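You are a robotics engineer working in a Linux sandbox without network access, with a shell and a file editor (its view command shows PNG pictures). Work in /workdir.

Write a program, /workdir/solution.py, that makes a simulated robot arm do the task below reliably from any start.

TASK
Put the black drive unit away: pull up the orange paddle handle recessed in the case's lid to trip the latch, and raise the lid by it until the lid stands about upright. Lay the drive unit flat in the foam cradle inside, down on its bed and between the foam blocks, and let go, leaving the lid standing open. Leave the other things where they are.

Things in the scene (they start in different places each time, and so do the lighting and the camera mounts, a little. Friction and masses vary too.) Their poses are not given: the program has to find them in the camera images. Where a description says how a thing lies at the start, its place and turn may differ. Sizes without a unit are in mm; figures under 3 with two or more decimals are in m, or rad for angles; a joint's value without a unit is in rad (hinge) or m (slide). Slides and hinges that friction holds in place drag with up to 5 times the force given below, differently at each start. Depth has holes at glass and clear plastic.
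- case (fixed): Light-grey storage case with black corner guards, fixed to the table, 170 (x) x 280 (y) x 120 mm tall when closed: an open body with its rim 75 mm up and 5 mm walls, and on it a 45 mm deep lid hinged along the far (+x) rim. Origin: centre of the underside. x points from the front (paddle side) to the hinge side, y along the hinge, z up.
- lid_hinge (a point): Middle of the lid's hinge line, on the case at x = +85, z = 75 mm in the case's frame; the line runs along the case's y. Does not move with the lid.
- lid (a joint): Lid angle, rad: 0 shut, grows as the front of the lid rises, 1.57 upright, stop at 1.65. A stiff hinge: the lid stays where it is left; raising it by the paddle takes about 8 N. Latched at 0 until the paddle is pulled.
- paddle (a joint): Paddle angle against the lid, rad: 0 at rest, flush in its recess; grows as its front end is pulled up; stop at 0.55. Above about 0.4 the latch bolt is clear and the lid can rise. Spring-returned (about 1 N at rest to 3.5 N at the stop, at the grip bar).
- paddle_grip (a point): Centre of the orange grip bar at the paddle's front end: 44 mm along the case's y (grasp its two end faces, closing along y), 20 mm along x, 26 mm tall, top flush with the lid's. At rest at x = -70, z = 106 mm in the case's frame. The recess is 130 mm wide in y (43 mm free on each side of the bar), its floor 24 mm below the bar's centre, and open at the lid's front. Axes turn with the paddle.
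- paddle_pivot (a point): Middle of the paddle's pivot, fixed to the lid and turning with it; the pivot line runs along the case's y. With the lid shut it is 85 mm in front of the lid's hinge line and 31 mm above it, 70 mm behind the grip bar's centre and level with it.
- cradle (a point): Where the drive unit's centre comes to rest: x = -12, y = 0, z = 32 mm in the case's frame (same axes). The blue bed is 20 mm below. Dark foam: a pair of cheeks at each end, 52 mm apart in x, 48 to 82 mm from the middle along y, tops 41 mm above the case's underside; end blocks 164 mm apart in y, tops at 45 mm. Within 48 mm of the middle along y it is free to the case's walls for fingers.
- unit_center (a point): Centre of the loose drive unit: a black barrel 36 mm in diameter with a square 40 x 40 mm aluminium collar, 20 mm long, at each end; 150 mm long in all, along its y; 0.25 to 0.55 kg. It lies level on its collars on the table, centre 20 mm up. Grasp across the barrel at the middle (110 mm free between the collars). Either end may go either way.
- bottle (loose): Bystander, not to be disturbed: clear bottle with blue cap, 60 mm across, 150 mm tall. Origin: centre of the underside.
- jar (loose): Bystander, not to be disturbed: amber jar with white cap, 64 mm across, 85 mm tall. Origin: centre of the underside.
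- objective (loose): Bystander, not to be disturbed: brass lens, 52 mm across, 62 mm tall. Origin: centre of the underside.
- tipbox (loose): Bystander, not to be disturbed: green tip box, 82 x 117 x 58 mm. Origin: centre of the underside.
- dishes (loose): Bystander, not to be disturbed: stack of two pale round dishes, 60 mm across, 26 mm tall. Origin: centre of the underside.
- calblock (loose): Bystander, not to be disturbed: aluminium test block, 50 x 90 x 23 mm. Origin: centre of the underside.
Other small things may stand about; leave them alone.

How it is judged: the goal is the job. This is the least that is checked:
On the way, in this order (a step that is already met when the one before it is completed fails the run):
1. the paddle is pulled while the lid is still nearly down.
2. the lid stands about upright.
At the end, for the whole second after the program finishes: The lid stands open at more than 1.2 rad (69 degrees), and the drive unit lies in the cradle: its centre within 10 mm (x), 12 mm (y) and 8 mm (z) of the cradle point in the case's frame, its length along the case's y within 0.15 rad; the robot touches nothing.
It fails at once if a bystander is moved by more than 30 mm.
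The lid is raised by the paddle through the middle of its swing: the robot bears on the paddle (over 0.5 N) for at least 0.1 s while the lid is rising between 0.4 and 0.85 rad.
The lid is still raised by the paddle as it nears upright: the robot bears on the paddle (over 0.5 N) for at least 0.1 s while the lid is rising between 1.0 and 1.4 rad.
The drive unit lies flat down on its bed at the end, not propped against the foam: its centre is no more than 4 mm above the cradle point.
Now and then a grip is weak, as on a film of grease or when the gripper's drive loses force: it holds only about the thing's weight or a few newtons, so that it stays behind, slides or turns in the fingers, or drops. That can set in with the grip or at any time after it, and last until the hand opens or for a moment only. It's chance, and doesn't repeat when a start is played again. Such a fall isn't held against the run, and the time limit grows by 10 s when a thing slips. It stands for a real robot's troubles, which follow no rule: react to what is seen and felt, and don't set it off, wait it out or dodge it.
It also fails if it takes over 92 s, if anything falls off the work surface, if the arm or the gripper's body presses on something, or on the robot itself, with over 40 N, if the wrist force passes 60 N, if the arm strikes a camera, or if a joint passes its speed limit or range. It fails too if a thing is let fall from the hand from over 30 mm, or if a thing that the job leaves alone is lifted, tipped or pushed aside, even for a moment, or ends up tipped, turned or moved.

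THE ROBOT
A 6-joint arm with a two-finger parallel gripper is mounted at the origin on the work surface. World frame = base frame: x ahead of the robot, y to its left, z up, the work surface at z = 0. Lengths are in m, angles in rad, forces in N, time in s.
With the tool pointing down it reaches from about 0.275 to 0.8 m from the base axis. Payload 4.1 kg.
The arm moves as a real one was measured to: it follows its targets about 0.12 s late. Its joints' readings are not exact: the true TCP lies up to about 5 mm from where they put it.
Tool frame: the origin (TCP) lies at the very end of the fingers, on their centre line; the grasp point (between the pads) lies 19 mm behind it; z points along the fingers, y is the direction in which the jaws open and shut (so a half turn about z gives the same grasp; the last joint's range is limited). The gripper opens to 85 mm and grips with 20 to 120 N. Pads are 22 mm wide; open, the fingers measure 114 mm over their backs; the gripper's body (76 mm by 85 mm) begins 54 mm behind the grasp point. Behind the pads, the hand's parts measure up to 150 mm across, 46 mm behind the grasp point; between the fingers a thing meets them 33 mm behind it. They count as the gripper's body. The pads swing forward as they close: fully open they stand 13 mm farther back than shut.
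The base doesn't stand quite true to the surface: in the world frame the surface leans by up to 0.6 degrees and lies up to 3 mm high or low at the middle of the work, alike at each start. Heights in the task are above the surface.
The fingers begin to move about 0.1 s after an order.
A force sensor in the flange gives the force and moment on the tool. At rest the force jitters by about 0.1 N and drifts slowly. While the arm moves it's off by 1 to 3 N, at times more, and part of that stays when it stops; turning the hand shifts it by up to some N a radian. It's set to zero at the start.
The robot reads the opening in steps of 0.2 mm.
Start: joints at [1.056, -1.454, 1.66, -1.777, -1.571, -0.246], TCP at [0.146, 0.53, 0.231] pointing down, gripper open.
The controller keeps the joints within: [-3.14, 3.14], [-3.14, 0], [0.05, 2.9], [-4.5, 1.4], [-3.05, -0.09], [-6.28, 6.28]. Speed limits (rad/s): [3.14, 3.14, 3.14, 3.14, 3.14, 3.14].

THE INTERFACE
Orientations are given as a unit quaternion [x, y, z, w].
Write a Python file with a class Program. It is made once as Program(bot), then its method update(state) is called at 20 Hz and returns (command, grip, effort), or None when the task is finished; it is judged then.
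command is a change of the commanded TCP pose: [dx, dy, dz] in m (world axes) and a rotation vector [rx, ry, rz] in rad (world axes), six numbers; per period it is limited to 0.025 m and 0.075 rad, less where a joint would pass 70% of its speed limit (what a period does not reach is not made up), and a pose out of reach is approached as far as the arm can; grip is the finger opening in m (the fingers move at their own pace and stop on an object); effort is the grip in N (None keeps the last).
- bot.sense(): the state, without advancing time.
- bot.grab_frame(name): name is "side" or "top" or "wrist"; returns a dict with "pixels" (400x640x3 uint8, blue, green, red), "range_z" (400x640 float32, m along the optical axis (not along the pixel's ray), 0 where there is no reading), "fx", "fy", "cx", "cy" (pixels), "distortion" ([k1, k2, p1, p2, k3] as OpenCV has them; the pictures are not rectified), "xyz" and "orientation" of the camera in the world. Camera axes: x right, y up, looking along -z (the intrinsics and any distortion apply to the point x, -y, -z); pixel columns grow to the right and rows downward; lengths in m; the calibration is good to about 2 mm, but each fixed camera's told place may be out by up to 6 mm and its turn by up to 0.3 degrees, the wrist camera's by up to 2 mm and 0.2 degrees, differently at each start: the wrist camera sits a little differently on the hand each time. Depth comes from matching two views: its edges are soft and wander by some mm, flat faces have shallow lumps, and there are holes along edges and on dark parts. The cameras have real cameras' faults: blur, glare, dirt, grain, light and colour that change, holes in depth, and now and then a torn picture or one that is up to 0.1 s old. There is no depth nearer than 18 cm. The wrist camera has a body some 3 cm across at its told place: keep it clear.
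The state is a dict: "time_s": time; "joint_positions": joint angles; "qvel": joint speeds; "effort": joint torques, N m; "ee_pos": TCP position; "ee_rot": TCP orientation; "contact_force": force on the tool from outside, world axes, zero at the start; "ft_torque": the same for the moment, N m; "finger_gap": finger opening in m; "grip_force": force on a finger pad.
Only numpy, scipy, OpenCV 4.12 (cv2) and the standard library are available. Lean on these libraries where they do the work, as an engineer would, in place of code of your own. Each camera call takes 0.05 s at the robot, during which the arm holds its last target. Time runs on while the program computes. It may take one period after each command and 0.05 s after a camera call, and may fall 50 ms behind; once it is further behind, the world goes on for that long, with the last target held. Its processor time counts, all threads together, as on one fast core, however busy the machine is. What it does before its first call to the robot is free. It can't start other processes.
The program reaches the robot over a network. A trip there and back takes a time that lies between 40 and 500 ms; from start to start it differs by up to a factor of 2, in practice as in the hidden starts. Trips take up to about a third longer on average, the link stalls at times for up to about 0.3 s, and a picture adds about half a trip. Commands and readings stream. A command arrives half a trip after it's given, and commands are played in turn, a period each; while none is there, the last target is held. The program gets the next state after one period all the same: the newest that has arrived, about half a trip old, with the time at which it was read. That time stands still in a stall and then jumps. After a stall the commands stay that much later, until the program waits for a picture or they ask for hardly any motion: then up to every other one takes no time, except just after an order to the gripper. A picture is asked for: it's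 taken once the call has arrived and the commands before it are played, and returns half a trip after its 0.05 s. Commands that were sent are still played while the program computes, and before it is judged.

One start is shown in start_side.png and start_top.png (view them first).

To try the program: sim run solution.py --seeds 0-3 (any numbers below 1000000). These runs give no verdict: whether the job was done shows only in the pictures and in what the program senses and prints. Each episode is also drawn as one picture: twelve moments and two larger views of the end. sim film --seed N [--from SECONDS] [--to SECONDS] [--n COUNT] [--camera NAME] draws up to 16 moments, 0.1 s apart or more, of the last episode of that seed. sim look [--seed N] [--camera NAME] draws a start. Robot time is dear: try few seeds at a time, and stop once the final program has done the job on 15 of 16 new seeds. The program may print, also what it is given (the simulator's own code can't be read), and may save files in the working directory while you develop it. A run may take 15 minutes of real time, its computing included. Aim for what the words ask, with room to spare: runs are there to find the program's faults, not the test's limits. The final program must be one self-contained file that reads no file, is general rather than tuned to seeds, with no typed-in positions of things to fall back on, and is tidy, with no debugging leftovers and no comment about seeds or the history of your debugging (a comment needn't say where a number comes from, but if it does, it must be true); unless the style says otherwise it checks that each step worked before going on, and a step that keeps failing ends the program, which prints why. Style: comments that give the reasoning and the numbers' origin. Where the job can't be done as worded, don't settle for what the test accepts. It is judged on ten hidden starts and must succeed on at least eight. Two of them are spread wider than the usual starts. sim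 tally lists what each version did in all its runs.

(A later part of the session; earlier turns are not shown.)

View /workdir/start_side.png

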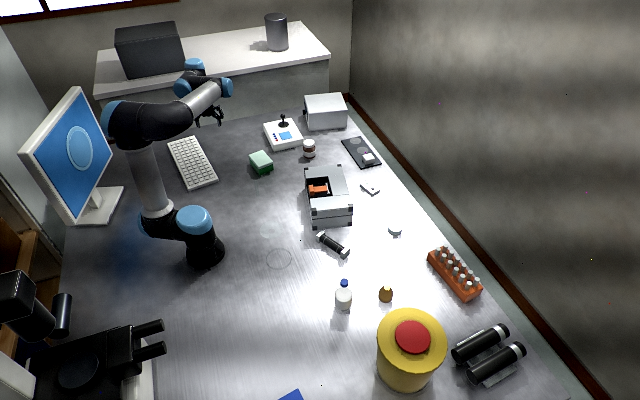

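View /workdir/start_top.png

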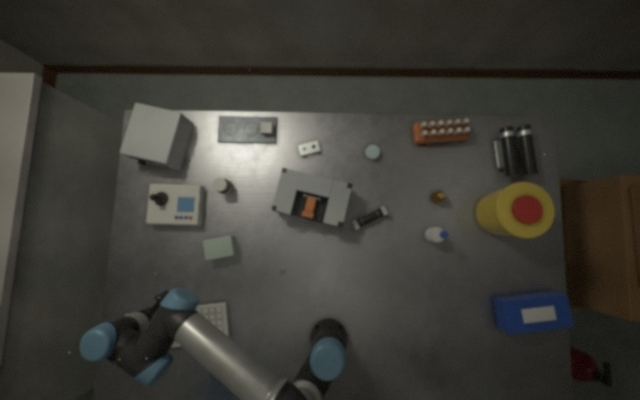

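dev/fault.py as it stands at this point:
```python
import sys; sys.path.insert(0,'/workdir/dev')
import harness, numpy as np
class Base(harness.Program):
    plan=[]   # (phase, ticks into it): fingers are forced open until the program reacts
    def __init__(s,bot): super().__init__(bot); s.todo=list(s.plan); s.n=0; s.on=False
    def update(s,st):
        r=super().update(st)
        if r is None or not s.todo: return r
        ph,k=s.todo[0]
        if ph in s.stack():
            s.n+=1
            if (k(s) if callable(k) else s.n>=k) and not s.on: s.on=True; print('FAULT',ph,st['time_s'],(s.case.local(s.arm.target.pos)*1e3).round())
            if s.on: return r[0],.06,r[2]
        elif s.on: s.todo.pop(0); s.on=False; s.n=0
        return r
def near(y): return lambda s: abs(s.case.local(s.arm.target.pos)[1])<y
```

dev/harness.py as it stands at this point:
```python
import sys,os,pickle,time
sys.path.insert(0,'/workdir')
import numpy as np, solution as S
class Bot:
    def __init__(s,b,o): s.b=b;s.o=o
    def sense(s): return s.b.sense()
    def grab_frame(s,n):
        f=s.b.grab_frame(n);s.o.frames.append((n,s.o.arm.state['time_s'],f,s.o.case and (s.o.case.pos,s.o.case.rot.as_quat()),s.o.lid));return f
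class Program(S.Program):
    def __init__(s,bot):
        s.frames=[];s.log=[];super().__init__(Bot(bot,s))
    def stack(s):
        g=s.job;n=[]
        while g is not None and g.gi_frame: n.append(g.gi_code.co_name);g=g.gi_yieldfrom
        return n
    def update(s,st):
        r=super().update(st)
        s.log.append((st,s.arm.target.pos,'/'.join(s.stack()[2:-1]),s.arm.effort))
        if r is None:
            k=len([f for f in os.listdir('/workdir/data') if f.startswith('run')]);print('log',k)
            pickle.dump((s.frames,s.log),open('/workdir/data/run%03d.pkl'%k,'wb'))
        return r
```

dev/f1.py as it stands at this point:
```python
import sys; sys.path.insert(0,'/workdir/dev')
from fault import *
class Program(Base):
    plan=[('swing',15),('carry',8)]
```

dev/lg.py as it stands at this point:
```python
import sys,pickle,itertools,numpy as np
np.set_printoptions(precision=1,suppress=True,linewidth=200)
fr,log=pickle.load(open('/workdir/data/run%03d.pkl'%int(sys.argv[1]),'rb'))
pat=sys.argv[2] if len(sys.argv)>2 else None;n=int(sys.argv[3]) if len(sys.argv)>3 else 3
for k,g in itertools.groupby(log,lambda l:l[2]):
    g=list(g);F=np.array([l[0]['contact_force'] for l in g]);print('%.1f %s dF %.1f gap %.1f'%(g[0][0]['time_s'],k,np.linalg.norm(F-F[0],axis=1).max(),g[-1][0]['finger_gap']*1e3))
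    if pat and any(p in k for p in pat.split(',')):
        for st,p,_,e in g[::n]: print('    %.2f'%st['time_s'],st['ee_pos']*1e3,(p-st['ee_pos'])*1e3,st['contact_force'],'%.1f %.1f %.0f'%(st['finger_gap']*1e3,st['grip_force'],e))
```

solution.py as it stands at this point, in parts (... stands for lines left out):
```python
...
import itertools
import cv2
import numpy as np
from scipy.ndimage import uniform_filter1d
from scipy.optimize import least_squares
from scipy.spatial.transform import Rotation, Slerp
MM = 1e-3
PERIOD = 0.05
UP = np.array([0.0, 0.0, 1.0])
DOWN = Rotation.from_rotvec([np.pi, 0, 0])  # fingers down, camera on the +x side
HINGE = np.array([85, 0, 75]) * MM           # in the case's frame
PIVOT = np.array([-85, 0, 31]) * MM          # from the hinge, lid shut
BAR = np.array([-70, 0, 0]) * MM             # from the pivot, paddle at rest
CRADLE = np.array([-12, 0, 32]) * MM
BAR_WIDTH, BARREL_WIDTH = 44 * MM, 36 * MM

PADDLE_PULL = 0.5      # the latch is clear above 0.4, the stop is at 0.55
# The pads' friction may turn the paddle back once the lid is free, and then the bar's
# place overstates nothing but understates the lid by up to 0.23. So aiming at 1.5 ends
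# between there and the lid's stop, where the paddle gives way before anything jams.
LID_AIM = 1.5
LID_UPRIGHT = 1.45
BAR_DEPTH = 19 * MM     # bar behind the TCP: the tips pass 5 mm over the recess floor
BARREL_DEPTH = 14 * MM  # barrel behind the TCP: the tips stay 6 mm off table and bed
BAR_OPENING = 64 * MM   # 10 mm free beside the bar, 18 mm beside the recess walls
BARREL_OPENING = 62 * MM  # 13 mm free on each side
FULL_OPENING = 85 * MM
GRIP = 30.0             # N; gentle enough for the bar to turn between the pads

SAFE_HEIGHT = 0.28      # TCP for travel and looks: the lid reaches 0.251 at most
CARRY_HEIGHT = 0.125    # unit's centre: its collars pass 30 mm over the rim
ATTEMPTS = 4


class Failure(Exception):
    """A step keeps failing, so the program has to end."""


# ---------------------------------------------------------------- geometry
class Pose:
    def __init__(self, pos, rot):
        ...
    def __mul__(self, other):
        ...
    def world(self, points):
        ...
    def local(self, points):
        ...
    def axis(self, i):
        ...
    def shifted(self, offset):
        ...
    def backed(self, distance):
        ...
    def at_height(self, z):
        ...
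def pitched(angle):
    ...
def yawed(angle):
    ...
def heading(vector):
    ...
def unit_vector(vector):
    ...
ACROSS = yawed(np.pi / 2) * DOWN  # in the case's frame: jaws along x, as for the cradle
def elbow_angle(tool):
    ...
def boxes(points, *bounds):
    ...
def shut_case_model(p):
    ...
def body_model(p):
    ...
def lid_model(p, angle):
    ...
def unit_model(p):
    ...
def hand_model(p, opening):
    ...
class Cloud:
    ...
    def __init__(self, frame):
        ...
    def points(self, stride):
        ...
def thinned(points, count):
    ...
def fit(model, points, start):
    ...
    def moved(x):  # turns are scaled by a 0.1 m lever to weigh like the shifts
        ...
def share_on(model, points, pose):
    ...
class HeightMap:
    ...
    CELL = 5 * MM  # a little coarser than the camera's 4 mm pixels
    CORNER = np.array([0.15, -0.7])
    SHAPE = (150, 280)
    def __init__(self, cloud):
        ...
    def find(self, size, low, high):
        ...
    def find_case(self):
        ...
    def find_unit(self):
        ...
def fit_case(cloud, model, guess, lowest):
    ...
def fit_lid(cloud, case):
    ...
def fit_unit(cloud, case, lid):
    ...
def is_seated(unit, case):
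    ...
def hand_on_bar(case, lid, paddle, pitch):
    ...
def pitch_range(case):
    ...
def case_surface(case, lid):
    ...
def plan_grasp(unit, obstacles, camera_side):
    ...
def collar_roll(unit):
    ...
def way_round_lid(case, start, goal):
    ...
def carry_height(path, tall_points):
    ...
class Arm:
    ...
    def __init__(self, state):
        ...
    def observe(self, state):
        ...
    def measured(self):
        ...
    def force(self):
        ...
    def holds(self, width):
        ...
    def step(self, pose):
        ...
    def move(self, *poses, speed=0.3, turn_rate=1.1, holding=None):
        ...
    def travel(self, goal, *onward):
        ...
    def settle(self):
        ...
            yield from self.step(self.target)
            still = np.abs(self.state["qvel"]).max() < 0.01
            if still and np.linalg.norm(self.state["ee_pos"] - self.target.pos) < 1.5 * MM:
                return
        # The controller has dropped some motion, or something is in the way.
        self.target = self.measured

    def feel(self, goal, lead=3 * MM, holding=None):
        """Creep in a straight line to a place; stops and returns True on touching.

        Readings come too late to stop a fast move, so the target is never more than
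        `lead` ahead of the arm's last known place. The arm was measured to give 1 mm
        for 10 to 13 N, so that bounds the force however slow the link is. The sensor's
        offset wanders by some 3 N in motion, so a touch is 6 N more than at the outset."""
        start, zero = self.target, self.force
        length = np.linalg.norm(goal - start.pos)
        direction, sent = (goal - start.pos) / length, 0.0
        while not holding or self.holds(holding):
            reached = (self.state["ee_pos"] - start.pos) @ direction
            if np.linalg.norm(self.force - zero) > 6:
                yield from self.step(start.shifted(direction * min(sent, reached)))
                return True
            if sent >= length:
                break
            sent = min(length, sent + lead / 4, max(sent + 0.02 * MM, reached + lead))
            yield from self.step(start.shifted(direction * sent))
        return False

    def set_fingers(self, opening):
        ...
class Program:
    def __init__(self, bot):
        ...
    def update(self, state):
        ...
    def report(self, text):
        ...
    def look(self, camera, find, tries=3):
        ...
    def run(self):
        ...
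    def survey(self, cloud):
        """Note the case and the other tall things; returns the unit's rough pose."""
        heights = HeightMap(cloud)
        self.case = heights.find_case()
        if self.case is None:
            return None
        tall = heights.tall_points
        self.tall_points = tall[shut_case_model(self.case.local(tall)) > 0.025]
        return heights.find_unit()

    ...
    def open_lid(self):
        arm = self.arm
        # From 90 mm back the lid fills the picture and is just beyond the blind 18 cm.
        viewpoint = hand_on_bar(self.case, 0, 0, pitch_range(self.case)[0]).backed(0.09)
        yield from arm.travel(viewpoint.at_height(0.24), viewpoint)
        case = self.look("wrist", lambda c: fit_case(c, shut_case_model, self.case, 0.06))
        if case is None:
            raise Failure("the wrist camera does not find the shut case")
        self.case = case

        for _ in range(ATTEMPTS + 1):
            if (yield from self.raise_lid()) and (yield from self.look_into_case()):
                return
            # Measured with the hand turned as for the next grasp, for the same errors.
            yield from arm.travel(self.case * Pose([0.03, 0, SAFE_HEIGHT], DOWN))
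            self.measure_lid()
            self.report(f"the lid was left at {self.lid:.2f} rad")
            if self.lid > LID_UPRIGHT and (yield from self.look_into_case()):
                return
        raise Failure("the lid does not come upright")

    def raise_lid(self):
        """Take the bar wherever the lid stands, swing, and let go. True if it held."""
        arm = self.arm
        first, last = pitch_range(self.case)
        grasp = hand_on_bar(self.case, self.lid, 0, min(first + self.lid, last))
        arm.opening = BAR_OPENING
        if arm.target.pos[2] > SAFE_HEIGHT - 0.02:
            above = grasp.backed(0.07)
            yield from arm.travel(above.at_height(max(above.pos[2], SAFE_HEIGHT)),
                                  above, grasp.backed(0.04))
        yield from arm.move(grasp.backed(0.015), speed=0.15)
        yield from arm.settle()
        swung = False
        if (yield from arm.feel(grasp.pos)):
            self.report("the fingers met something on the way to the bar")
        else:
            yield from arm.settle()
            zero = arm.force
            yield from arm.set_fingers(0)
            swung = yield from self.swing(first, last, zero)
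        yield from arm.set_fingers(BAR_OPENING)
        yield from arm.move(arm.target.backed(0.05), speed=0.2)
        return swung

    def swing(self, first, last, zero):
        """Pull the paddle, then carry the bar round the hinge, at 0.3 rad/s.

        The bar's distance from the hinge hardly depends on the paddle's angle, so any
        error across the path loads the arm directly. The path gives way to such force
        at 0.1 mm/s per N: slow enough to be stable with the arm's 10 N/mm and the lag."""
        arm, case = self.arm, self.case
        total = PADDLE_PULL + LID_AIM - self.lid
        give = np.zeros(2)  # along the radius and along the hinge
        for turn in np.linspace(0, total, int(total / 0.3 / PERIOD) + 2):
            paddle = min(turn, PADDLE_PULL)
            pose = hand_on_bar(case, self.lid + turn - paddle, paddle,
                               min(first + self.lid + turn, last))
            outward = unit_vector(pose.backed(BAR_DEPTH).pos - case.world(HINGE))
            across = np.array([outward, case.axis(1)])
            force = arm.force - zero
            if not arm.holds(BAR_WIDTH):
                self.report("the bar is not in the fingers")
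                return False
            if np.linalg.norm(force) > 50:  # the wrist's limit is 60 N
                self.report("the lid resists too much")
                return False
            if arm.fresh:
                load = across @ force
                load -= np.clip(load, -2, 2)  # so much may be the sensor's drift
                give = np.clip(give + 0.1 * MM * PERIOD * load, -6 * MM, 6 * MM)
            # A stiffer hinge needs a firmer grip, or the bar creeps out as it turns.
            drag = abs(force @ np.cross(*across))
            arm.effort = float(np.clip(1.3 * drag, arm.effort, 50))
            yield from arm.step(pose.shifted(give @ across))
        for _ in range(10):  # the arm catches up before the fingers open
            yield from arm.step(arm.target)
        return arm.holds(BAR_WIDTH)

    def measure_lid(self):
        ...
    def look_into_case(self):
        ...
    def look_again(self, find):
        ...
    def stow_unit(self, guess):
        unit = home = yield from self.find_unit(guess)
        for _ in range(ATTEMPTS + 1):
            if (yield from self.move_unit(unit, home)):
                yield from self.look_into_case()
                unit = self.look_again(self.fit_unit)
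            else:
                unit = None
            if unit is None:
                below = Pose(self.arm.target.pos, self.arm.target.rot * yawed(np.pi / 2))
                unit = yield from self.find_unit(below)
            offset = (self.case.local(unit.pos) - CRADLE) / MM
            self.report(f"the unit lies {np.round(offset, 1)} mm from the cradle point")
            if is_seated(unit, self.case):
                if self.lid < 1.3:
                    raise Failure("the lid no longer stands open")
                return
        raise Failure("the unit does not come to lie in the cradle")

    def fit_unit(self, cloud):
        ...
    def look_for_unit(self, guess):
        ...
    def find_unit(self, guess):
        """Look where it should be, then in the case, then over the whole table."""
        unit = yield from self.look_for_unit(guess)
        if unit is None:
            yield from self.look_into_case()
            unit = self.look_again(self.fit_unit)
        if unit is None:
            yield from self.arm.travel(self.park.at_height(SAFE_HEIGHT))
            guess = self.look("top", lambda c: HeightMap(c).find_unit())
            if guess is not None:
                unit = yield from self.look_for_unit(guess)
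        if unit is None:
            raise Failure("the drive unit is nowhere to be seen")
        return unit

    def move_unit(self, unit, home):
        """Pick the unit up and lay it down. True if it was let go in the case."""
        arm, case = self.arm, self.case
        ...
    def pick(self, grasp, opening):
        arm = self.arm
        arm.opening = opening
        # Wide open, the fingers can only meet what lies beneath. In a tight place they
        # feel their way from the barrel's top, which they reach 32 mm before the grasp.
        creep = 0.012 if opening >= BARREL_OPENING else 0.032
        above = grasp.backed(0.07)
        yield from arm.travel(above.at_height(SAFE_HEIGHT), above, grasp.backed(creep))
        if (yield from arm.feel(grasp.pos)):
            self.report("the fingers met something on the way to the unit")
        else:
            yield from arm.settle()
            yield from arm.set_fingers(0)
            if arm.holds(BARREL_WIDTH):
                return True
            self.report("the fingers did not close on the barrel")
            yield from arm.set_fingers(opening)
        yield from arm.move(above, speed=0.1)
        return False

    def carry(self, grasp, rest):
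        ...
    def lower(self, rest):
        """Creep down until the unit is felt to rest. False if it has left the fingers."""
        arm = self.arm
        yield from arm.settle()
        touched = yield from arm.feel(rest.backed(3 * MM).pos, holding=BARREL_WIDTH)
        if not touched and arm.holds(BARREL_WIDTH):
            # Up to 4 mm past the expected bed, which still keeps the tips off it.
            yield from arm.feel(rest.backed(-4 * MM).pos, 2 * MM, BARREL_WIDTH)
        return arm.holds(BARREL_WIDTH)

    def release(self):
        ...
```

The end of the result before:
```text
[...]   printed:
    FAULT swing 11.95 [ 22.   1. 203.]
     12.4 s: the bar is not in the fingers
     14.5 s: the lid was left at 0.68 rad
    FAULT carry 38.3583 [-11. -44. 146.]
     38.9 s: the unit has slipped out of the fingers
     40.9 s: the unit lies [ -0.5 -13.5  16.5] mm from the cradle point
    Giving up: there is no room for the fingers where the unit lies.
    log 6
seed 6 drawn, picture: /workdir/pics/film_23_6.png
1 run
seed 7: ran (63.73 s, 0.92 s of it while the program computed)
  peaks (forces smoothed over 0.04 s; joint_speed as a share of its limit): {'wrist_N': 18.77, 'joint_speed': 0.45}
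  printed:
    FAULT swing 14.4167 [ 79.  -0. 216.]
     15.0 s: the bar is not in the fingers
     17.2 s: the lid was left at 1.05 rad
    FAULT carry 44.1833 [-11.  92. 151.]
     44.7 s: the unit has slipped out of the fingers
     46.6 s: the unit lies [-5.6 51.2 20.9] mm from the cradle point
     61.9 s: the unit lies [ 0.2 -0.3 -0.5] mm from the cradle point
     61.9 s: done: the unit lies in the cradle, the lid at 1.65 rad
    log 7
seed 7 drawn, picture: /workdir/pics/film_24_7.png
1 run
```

```bash
cd /workdir; python3 - <<'E'
s=open('solution.py').read()
a="        self.tall_points = tall[shut_case_model(self.case.local(tall)) > 0.025]\n"
assert a in s
s=s.replace(a,"        off_case = boxes(self.case.local(tall), (-85, 85, -140, 140, 0, 120))\n        self.tall_points = tall[off_case > 0.025]\n")
open('solution.py','w').write(s)
E
mk(){ printf "import sys; sys.path.insert(0,'/workdir/dev')\nfrom fault import *\nclass Program(Base):\n    plan=$2\n" > dev/f$1.py; }
mk 1 "[('carry',near(.05))]"; mk 2 "[('carry',near(.17))]"; mk 3 "[('carry',near(.125))]"; mk 4 "[('carry',near(.22)),('carry',near(.02))]"
for i in 1 2 3 4; do sim run dev/f$i.py --seeds $((i+5)); done
cat > dev/fr.py <<'E'
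import sys,pickle,cv2,numpy as np
rows=[]
for k in sys.argv[1:]:
    fr,log=pickle.load(open('/workdir/data/run%03d.pkl'%int(k),'rb'))
    im=[]
    for n,t,f,c,l in fr[-4:]:
        p=f['pixels'].astype(float);p=(np.clip(p/np.percentile(p,97),0,1)**.7*255).astype(np.uint8);p=cv2.resize(p,(480,300));cv2.putText(p,'%s %.1f'%(k,t),(5,20),0,.6,(0,255,255),2);im.append(p)
    rows.append(np.hstack(im+[np.zeros_like(p)]*(4-len(im))))
cv2.imwrite('/workdir/pics/a.png',np.vstack(rows))
E
python3 dev/fr.py 5 7 8 9 10 11
```

View /workdir/pics/a.png

```text
seed 6: ran (48.43 s, 0.8 s of it while the program computed)
  peaks (forces smoothed over 0.04 s; joint_speed as a share of its limit): {'wrist_N': 26.59, 'joint_speed': 0.33}
  printed:
    FAULT carry 28.4167 [-11. -44. 110.]
     28.8 s: the unit has slipped out of the fingers
     30.8 s: the unit lies [ -5.2 -25.4  17.8] mm from the cradle point
     46.6 s: the unit lies [ 1.9  0.8 -0.5] mm from the cradle point
     46.6 s: done: the unit lies in the cradle, the lid at 1.51 rad
    log 8
seed 6 drawn, picture: /workdir/pics/film_25_6.png
1 run
seed 7: ran (55.18 s, 0.82 s of it while the program computed)
  peaks (forces smoothed over 0.04 s; joint_speed as a share of its limit): {'wrist_N': 19.38, 'joint_speed': 0.45}
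  printed:
    FAULT carry 34.1167 [-11. 167. 110.]
     34.5 s: the unit has slipped out of the fingers
     36.4 s: the unit lies [  1.  192.8  27.4] mm from the cradle point
     53.3 s: the unit lies [ 0.7 -1.1 -0.3] mm from the cradle point
     53.3 s: done: the unit lies in the cradle, the lid at 1.51 rad
    log 9
seed 7 drawn, picture: /workdir/pics/film_26_7.png
1 run
seed 8: ran (47.8 s, 0.76 s of it while the program computed)
  peaks (forces smoothed over 0.04 s; joint_speed as a share of its limit): {'wrist_N': 24.73, 'joint_speed': 0.36}
  printed:
    FAULT carry 27.7 [ -11. -121.  110.]
     28.2 s: the unit has slipped out of the fingers
     30.2 s: the unit lies [  0.5 -80.9  33.4] mm from the cradle point
     46.0 s: the unit lies [ 1.5  0.1 -0.5] mm from the cradle point
     46.0 s: done: the unit lies in the cradle, the lid at 1.60 rad
    log 10
seed 8 drawn, picture: /workdir/pics/film_27_8.png
1 run
seed 9: ran (60.23 s, 0.67 s of it while the program computed)
  peaks (forces smoothed over 0.04 s; joint_speed as a share of its limit): {'wrist_N': 34.97, 'joint_speed': 0.41}
  printed:
     22.8 s: the lid was left at 1.46 rad
    FAULT carry 47.15 [-12. 212. 110.]
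     47.5 s: the unit has slipped out of the fingers
     49.4 s: the unit lies [ -8.5 224.4 -12.2] mm from the cradle point
    FAULT carry 56.0083 [-12.  16. 104.]
     56.4 s: the unit has slipped out of the fingers
     58.5 s: the unit lies [ 1.2 -3.9 -0.2] mm from the cradle point
     58.5 s: done: the unit lies in the cradle, the lid at 1.66 rad
    log 11
seed 9 drawn, picture: /workdir/pics/film_28_9.png
1 run
```

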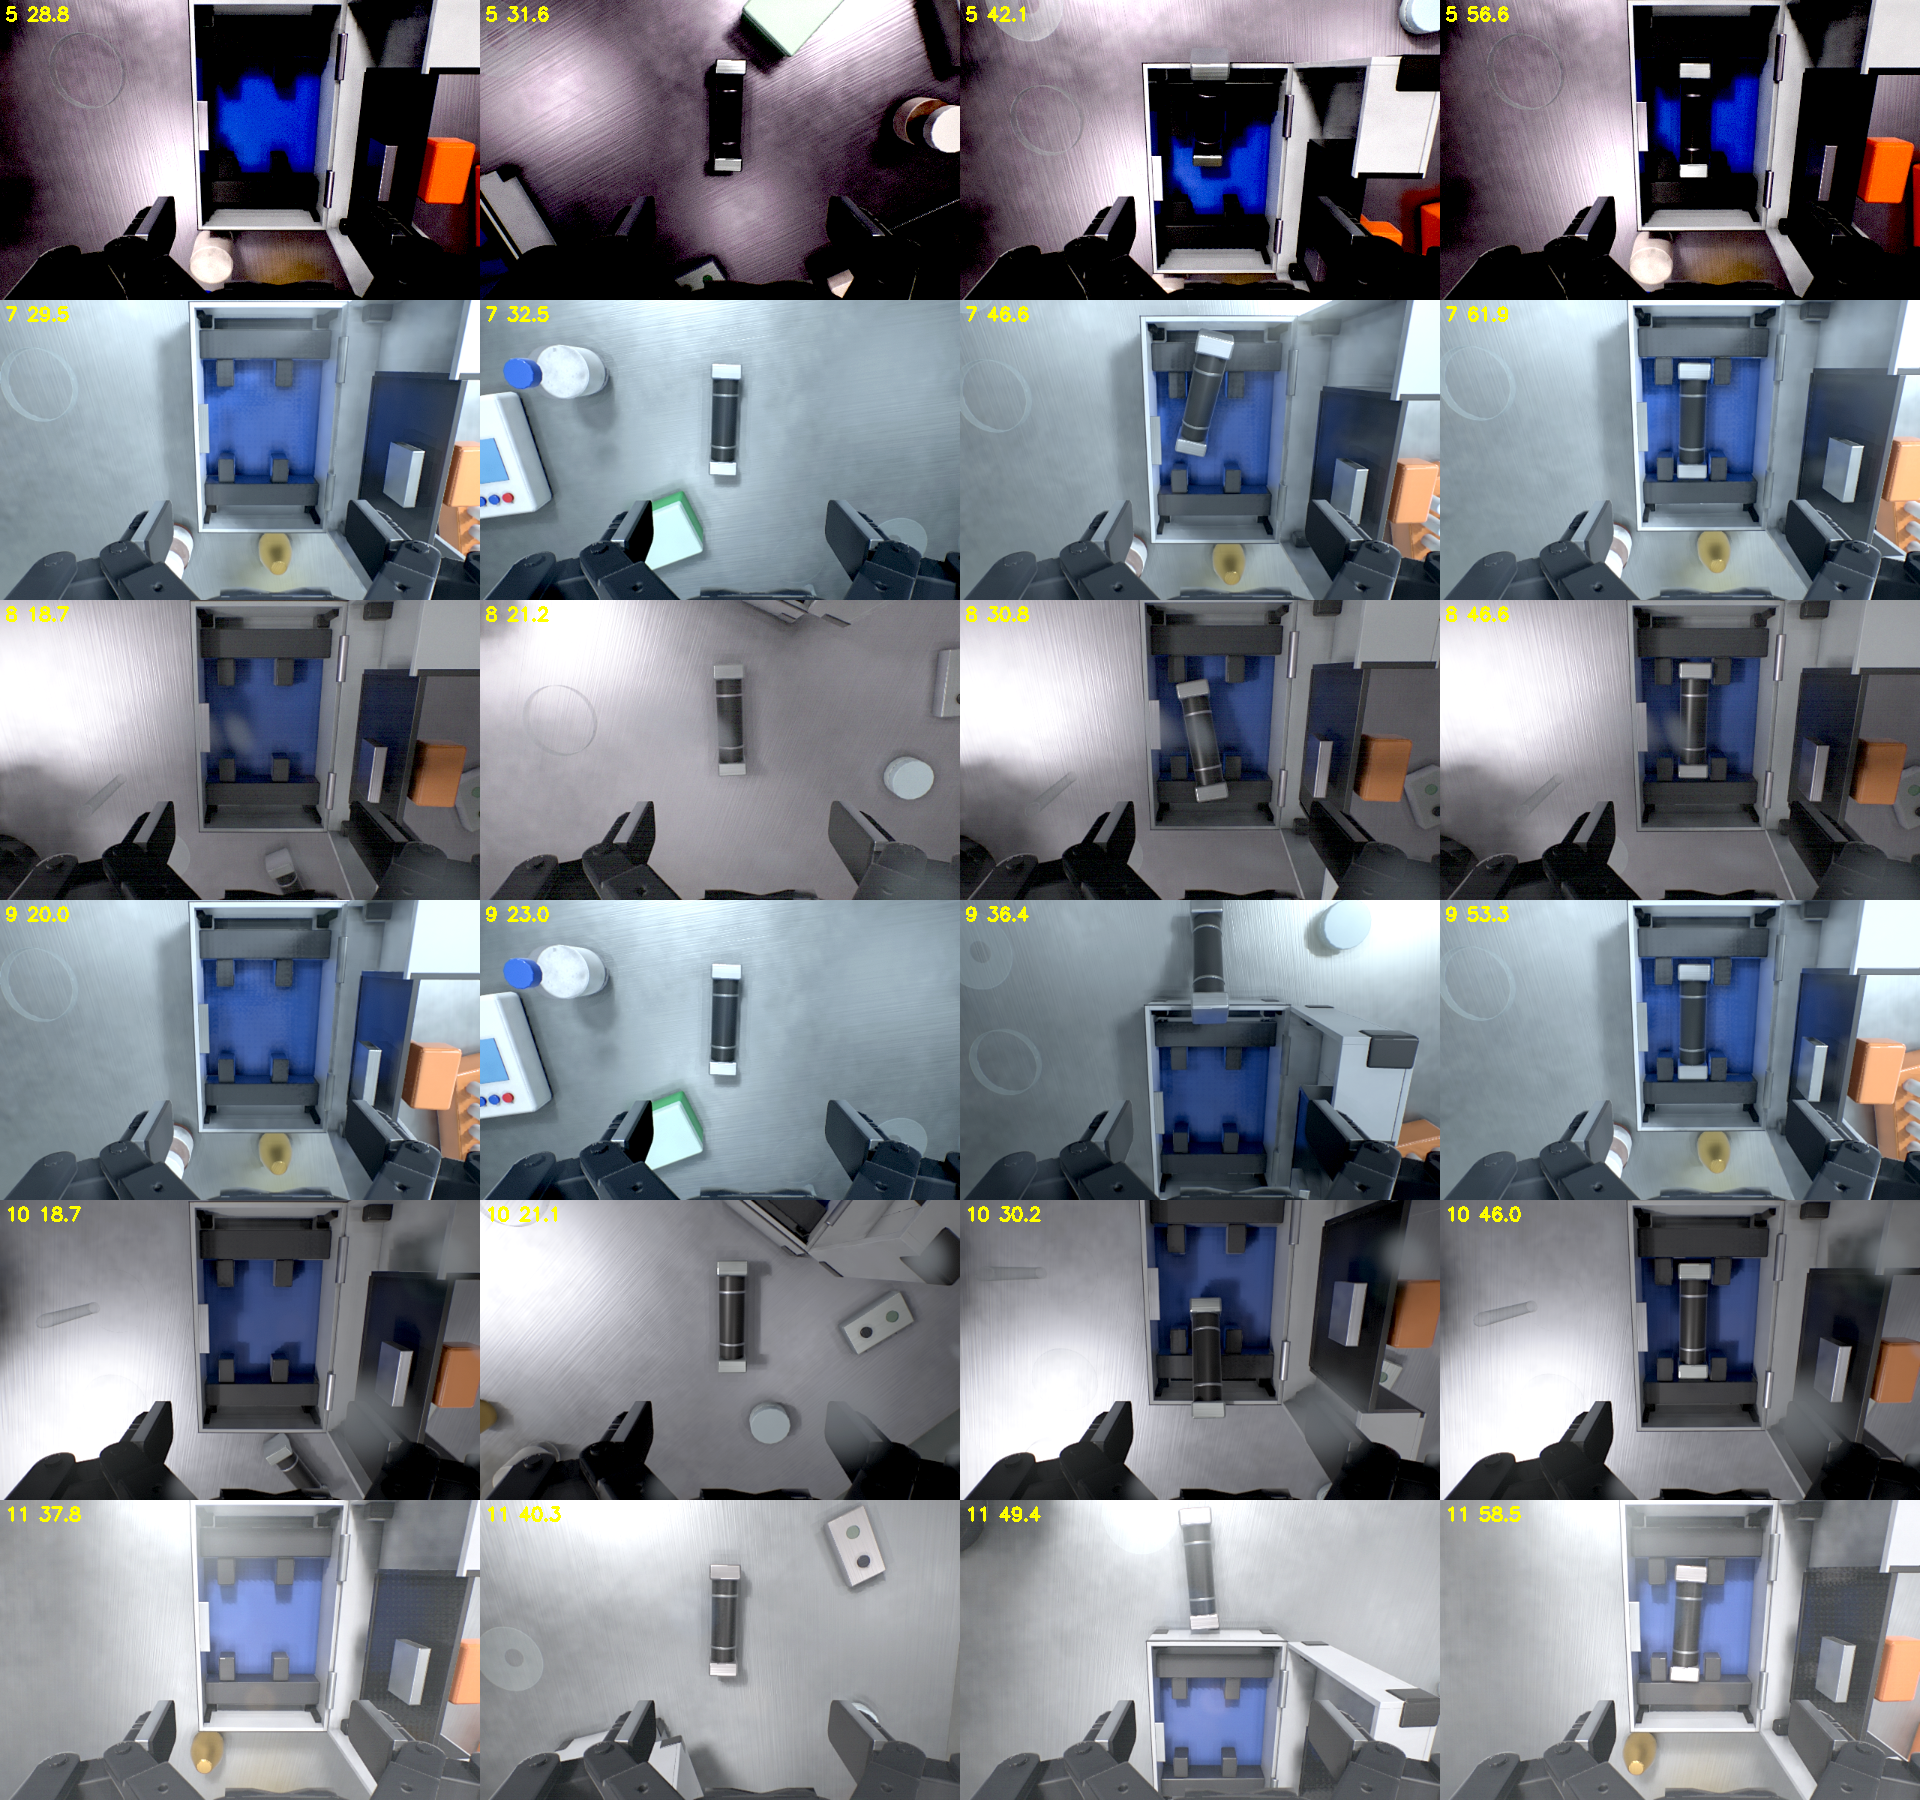

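```bash
cd /workdir; python3 dev/lg.py 11 swing 6 | head -90; cat > dev/hinge.py <<'E'
import sys,pickle,glob,numpy as np
for f in sorted(glob.glob('/workdir/data/run*.pkl'))[int(sys.argv[1]):]:
    fr,log=pickle.load(open(f,'rb'));i=[k for k,l in enumerate(log) if 'swing' in l[2]]
    z=log[i[0]-12][0]['contact_force'];F=np.array([np.linalg.norm(log[k][0]['contact_force']-z) for k in i[:134]])
    print(f[-7:],len(i),F[::12].round(),max(log[k][3] for k in i))
E
python3 dev/hinge.py 0
```

```text
0.0 travel/move dF 3.7 gap 85.0
4.7 travel/settle dF 1.7 gap 85.0
5.1 raise_lid/move dF 1.7 gap 64.0
6.3 raise_lid/settle dF 1.9 gap 64.0
6.7 raise_lid/feel dF 1.1 gap 64.0
8.3 raise_lid/settle dF 1.1 gap 64.0
8.7 raise_lid/set_fingers dF 36.2 gap 43.6
9.2 raise_lid/swing dF 51.8 gap 43.6
    9.19 [ 365.3 -263.2   90.6] [ 0.2 -1.   0.5] [-25.2  18.8  17.3] 43.6 33.3 30
    9.52 [ 365.2 -263.1   90.8] [-1.4 -0.7  6. ] [-20.7  15.9  13.6] 43.6 32.8 30
    9.81 [ 363.9 -263.1   95.6] [-1.  -0.5  6.7] [-3.5  5.5 -0.2] 43.6 31.0 30
    10.12 [ 363.1 -263.1  101.5] [-0.3 -0.4  6.4] [-1.5  2.1 -1.3] 43.6 31.0 30
    10.41 [ 362.8 -263.1  107. ] [ 0.3 -0.2  6.5] [-3.1  2.3  0.2] 43.6 31.3 30
    10.72 [ 362.9 -263.   112.7] [ 0.9 -0.1  6.3] [-5.   1.7  0.9] 43.6 31.4 30
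    11.00 [ 363.6 -262.9  118.1] [2.7 0.4 9.6] [-6.2  2.   2.4] 43.6 31.7 30
    11.32 [ 365.6 -262.3  125.8] [ 6.3  0.9 14.4] [  2.5  -4.4 -15.8] 43.6 32.6 30
    11.62 [ 370.8 -261.3  138.1] [ 9.3  1.3 13.9] [ -4.8  -6.  -14.7] 43.6 33.7 30
    11.91 [ 378.1 -260.   149.7] [11.   1.7 13.5] [ -9.3  -5.4 -10.9] 43.6 33.5 30
    12.12 [ 384.  -258.9  157.6] [14.9  2.4 15.9] [-11.9  -2.8  -9.7] 43.6 33.5 30
    12.52 [ 394.3 -257.   169.3] [15.3  2.5 13.5] [-13.1  -3.9  -7.3] 43.6 33.4 30
    12.82 [ 404.6 -255.2  178.9] [16.5  2.8 12.2] [-15.8  -3.3  -4.7] 43.6 33.4 30
    13.11 [ 415.5 -253.3  187.5] [17.8  3.  10.9] [-15.6  -2.4  -2.4] 43.6 33.5 30
    13.42 [ 427.8 -251.1  195.6] [18.2  3.1  9.1] [-16.2  -1.4  -1.1] 43.6 33.5 30
    13.70 [ 439.7 -249.   201.9] [19.6  3.4  7.8] [-14.8  -1.2  -0.3] 43.6 33.5 30
    14.01 [ 453.2 -246.6  207.7] [19.7  3.4  5.8] [-15.5  -0.9   1.3] 43.6 33.6 30
    14.32 [ 467.2 -244.2  212.1] [19.7  3.4  3.9] [-13.9  -0.9   1.6] 43.6 33.7 30
    14.61 [ 480.8 -241.8  215.1] [20.3  3.5  2.2] [-13.   -1.7   2.4] 43.6 33.8 30
    14.92 [ 495.3 -239.3  217. ] [19.9  3.5  0.3] [-12.3  -0.8   4.1] 43.6 34.0 30
    15.21 [ 509.2 -236.9  217.5] [20.2  3.5 -1.6] [-12.3  -0.7   5.9] 43.6 34.2 30
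    15.51 [ 523.5 -234.4  216.8] [19.9  3.5 -3.4] [-11.5  -1.3   6.2] 43.6 34.5 30
    15.81 [ 537.7 -232.   214.8] [19.4  3.4 -5.3] [-10.2  -0.6   7.2] 43.6 34.9 30
    16.11 [ 551.6 -229.6  211.6] [ 9.9  1.8 -3.6] [-9.2  0.4  7.6] 43.6 35.5 30
    16.41 [ 561.2 -228.   208.9] [ 0.4  0.1 -0.9] [-7.6 -0.2 11.4] 43.6 36.1 30
16.5 raise_lid/set_fingers dF 13.2 gap 64.0
17.0 raise_lid/move dF 1.4 gap 64.0
17.7 look_into_case/travel/move dF 3.8 gap 85.0
19.6 look_into_case/travel/settle dF 1.5 gap 85.0
20.1 travel/move dF 3.3 gap 85.0
22.2 travel/settle dF 1.2 gap 85.0
22.8 look_into_case/travel/move dF 4.1 gap 85.0
25.0 look_into_case/travel/settle dF 1.8 gap 85.0
25.4 raise_lid/travel/move dF 4.0 gap 64.0
27.8 raise_lid/travel/settle dF 1.8 gap 64.0
28.3 raise_lid/move dF 0.9 gap 64.0
28.9 raise_lid/settle dF 1.3 gap 64.0
29.2 raise_lid/feel dF 1.4 gap 64.0
30.9 raise_lid/settle dF 1.0 gap 64.0
31.2 raise_lid/set_fingers dF 10.7 gap 43.6
31.7 raise_lid/swing dF 9.5 gap 43.6
    31.73 [ 520.  -235.4  214.3] [ 0.  -0.7 -0.2] [-5.   7.2  5.3] 43.6 31.7 30
    32.02 [ 520.1 -235.3  214.3] [6.  0.5 0.3] [-5.8  6.9  4.7] 43.6 31.7 30
    32.33 [ 524.8 -234.4  214.5] [7.5 0.9 0. ] [-11.2   5.5   3.9] 43.6 31.6 30
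    32.61 [ 530.6 -233.4  214.6] [ 7.8  1.  -0.7] [-11.3   3.8   4.3] 43.6 31.5 30
    32.92 [ 536.9 -232.3  214. ] [ 7.6  1.  -1.3] [-10.2   1.6   2.5] 43.6 31.5 30
    33.22 [ 542.7 -231.2  212.9] [ 7.6  1.1 -1.9] [-9.7  0.5  1.8] 43.6 31.5 30
    33.51 [ 548.4 -230.2  211.2] [10.6  1.6 -3.4] [-10.1   0.8   1.7] 43.6 31.5 30
    33.83 [ 556.7 -228.8  208.4] [ 4.6  0.6 -1.4] [-10.2   0.6   3.1] 43.6 31.6 30
34.1 raise_lid/set_fingers dF 10.2 gap 64.0
34.7 raise_lid/move dF 1.6 gap 64.0
35.4 look_into_case/travel/move dF 2.9 gap 85.0
37.3 look_into_case/travel/settle dF 1.2 gap 85.0
37.8 find_unit/look_for_unit/travel/move dF 2.8 gap 85.0
39.9 find_unit/look_for_unit/travel/settle dF 0.9 gap 85.0
40.3 move_unit/pick/travel/move dF 2.9 gap 61.9
42.3 move_unit/pick/travel/settle dF 1.5 gap 61.9
42.6 move_unit/pick/feel dF 1.2 gap 61.9
44.0 move_unit/pick/settle dF 1.1 gap 61.9
44.2 move_unit/pick/set_fingers dF 1.5 gap 35.0
44.8 move_unit/carry/move dF 5.5 gap 37.5
47.5 move_unit/move dF 2.5 gap 34.4
48.0 find_unit/look_for_unit/travel/move dF 2.1 gap 85.0
49.2 find_unit/look_for_unit/travel/settle dF 0.7 gap 85.0
49.4 move_unit/pick/travel/move dF 2.9 gap 61.9
51.2 move_unit/pick/travel/settle dF 1.8 gap 61.9
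51.7 move_unit/pick/feel dF 1.0 gap 61.9
53.0 move_unit/pick/settle dF 0.8 gap 61.9
53.3 move_unit/pick/set_fingers dF 3.3 gap 35.0
53.9 move_unit/carry/move dF 7.1 gap 35.0
56.4 move_unit/move dF 2.2 gap 35.5
56.9 find_unit/look_for_unit/travel/move dF 4.1 gap 85.0
58.1 find_unit/look_for_unit/travel/settle dF 1.8 gap 85.0
58.5  dF 0.0 gap 85.0
000.pkl 145 [18.  7.  4.  5. 17. 14. 14. 14. 12. 12. 11. 12.] 30.0
001.pkl 145 [11. 10.  9.  7. 20. 16. 15. 15. 13. 13. 13. 10.] 30.0
002.pkl 145 [ 5.  7.  8.  7. 17. 14. 14. 13. 13. 12. 12. 16.] 30.0
003.pkl 145 [ 6.  7. 10.  8. 18. 13. 14. 13. 12. 12. 11. 13.] 30.0
004.pkl 167 [ 5.  7.  5.  8.  7.  7. 13. 12. 11. 11. 11. 14.] 30.0
005.pkl 190 [25.  8.  6.  4. 16. 19.  7.  6. 14. 10. 10. 10.] 30.0
006.pkl 192 [ 9.  7.  6.  5. 23. 15. 15. 14. 11. 12. 13. 12.] 30.0
007.pkl 195 [ 7.  7.  5.  4. 15. 13. 14. 13. 13. 12.  4.  9.] 30.0
008.pkl 145 [ 9.  7.  5.  3. 22. 15. 16. 14. 13. 13. 11. 11.] 30.0
009.pkl 145 [ 7.  6.  4.  3. 17. 13. 14. 13. 12. 12. 10. 10.] 30.0
010.pkl 145 [ 5.  7.  2.  4. 15. 13. 13. 13. 13. 11. 11. 13.] 30.0
011.pkl 193 [35.  7.  4.  6. 15. 13. 14. 13. 13. 11. 12. 11.] 30.0
```

```bash
cd /workdir; python3 - <<'E'
s=open('solution.py').read()
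def rep(a,b):
    global s
    assert s.count(a)==1,a
    s=s.replace(a,b)
rep("""# The pads' friction may turn the paddle back once the lid is free, and then the bar's
# place overstates nothing but understates the lid by up to 0.23. So aiming at 1.5 ends
# between there and the lid's stop, where the paddle gives way before anything jams.
LID_AIM = 1.5
LID_UPRIGHT = 1.45
""","""# Once the lid is free the pads' friction may turn the paddle back, which puts the lid up
# to 0.23 ahead of the plan. It then ends on its stop at 1.65, and the paddle gives way.
LID_AIM = 1.56
LID_UPRIGHT = 1.45     # from here on the hand also has room to go down to the cradle
""")
rep("CARRY_HEIGHT = 0.125    # unit's centre: its collars pass 30 mm over the rim","CARRY_HEIGHT = 0.14     # unit's centre: 45 mm over the rim, as a weak grip lets it sag")
rep("ATTEMPTS = 4\n","STIFFNESS = 12 / MM     # N/m, measured by pressing the hand on the case\nATTEMPTS = 5\n")
s=s.replace("ATTEMPTS + 1","ATTEMPTS")
rep("def feel(self, goal, lead=3 * MM, holding=None):","def feel(self, goal, lead=3 * MM, touch=6.0, holding=None):")
rep("""The arm was measured to give 1 mm
        for 10 to 13 N, so that bounds the force however slow the link is. The sensor's
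        offset wanders by some 3 N in motion, so a touch is 6 N more than at the outset.""","""That holds the force to about
        lead * STIFFNESS however slow the link is. A touch is a change in force since
        the outset; the sensor's offset wanders by some 3 N in motion, so twice that.""")
rep("zero) > 6:","zero) > touch:")
rep("""            yield from arm.set_fingers(0)
            swung =""","""            yield from self.close_on_bar(zero)
            swung =""")
rep("""    def swing(self""","""    def close_on_bar(self, zero):
        \"\"\"Close in steps, and after each move aside by as much as a pad is pressed.

        The bar cannot shift to centre itself, and 2 mm off centre was seen to load the
        wrist with 35 N. What is felt here also corrects the case's place for the swing.\"\"\"
        arm, sideways = self.arm, self.case.axis(1)
        for play in (6 * MM, 3.5 * MM, 1 * MM):
            yield from arm.set_fingers(BAR_WIDTH + play)
            shift = sideways * np.clip((arm.force - zero) @ sideways / STIFFNESS, -2 * MM, 2 * MM)
            self.case = self.case.shifted(shift)
            yield from arm.step(arm.target.shifted(shift))
        yield from arm.set_fingers(0)

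    def swing(self""")
rep("with the arm's 10 N/mm and the lag","with the arm's stiffness and lag")
rep("""        touched = yield from arm.feel(rest.backed(3 * MM).pos, holding=BARREL_WIDTH)
""","""        # A unit that has tipped in the fingers lands on one end. Pressing on to 14 N
        # turns it level (the pads hold an estimated 0.6 Nm) before it is let go.
        touched = yield from arm.feel(rest.backed(3 * MM).pos, touch=14, holding=BARREL_WIDTH)
""")
rep("rest.backed(-4 * MM).pos, 2 * MM, BARREL_WIDTH)","rest.backed(-4 * MM).pos, lead=2 * MM, holding=BARREL_WIDTH)")
rep("""            raise Failure("the drive unit is nowhere to be seen")
        return unit
""","""            raise Failure("the drive unit is nowhere to be seen")
        if np.linalg.norm((unit.pos - self.arm.target.pos)[:2]) > 0.05:
            # So far off centre, an end may be out of the picture or behind a finger.
            unit = (yield from self.look_for_unit(unit)) or unit
        return unit
""")
open('solution.py','w').write(s)
E
sim run dev/harness.py --seeds 9-16 | grep -v drawn; python3 dev/hinge.py 12
```

```text
seed 9: stopped at 29.99 s: the arm or the gripper's body pressed on something with over 40 N (arm forearm on lid_c6) (29.99 s, 0.56 s of it while the program computed)
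  peaks (forces smoothed over 0.04 s; joint_speed as a share of its limit): {'wrist_N': 18.58, 'joint_speed': 0.41}
seed 10: ran (47.49 s, 0.62 s of it while the program computed)
  peaks (forces smoothed over 0.04 s; joint_speed as a share of its limit): {'wrist_N': 19.68, 'joint_speed': 0.48}
  printed:
     45.6 s: the unit lies [-0.6  1.5 -0.5] mm from the cradle point
     45.6 s: done: the unit lies in the cradle, the lid at 1.61 rad
    log 12
seed 11: ran (47.93 s, 0.76 s of it while the program computed)
  peaks (forces smoothed over 0.04 s; joint_speed as a share of its limit): {'wrist_N': 22.41, 'joint_speed': 0.36}
  printed:
     46.0 s: the unit lies [ 3.2  0.2 -0.5] mm from the cradle point
     46.0 s: done: the unit lies in the cradle, the lid at 1.60 rad
    log 14
seed 12: ran (47.86 s, 0.81 s of it while the program computed)
  peaks (forces smoothed over 0.04 s; joint_speed as a share of its limit): {'wrist_N': 21.87, 'joint_speed': 0.36}
  printed:
     45.9 s: the unit lies [ 1.   1.1 -0.4] mm from the cradle point
     45.9 s: done: the unit lies in the cradle, the lid at 1.59 rad
    log 13
seed 13: ran (43.63 s, 0.81 s of it while the program computed)
  peaks (forces smoothed over 0.04 s; joint_speed as a share of its limit): {'wrist_N': 22.91, 'joint_speed': 0.37}
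  printed:
     41.9 s: the unit lies [ 3.4 -0.8 -0.4] mm from the cradle point
     41.9 s: done: the unit lies in the cradle, the lid at 1.66 rad
    log 15
seed 14: ran (44.17 s, 0.64 s of it while the program computed)
  peaks (forces smoothed over 0.04 s; joint_speed as a share of its limit): {'wrist_N': 21.19, 'joint_speed': 0.39}
  printed:
     42.4 s: the unit lies [ 1.2  0.8 -0.3] mm from the cradle point
     42.4 s: done: the unit lies in the cradle, the lid at 1.66 rad
    log 16
seed 15: ran (41.34 s, 0.75 s of it while the program computed)
  peaks (forces smoothed over 0.04 s; joint_speed as a share of its limit): {'wrist_N': 32.24, 'joint_speed': 0.52}
  printed:
     39.6 s: the unit lies [-0.3  2.2 -0.4] mm from the cradle point
     39.6 s: done: the unit lies in the cradle, the lid at 1.54 rad
    log 17
seed 16: ran (48.38 s, 0.74 s of it while the program computed)
  peaks (forces smoothed over 0.04 s; joint_speed as a share of its limit): {'wrist_N': 19.87, 'joint_speed': 0.38}
  printed:
     46.5 s: the unit lies [ 0.8  0.2 -0.4] mm from the cradle point
     46.5 s: done: the unit lies in the cradle, the lid at 1.66 rad
    log 18
8 run
012.pkl 149 [ 0.  5.  6.  6. 26. 16. 11.  9.  7.  5.  4.  4.] 30.0
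013.pkl 149 [ 0.  5.  9. 11. 25. 13. 11. 10.  8.  5.  3.  4.] 30.0
014.pkl 149 [ 0.  2.  2.  4. 19. 11. 12. 11. 12. 11.  9. 10.] 30.0
015.pkl 149 [ 0. 11. 12. 13. 34. 18. 14. 13. 10.  8.  8.  6.] 30.0
016.pkl 149 [ 0.  7.  7.  8. 26. 17. 13. 13.  8.  8.  6.  8.] 30.0
017.pkl 149 [ 0.  8. 14. 18. 30. 18. 14. 12. 10.  8.  6.  7.] 30.0
018.pkl 149 [ 0.  6.  5.  7. 22. 13. 11.  9.  7. 10.  7.  7.] 30.0
```

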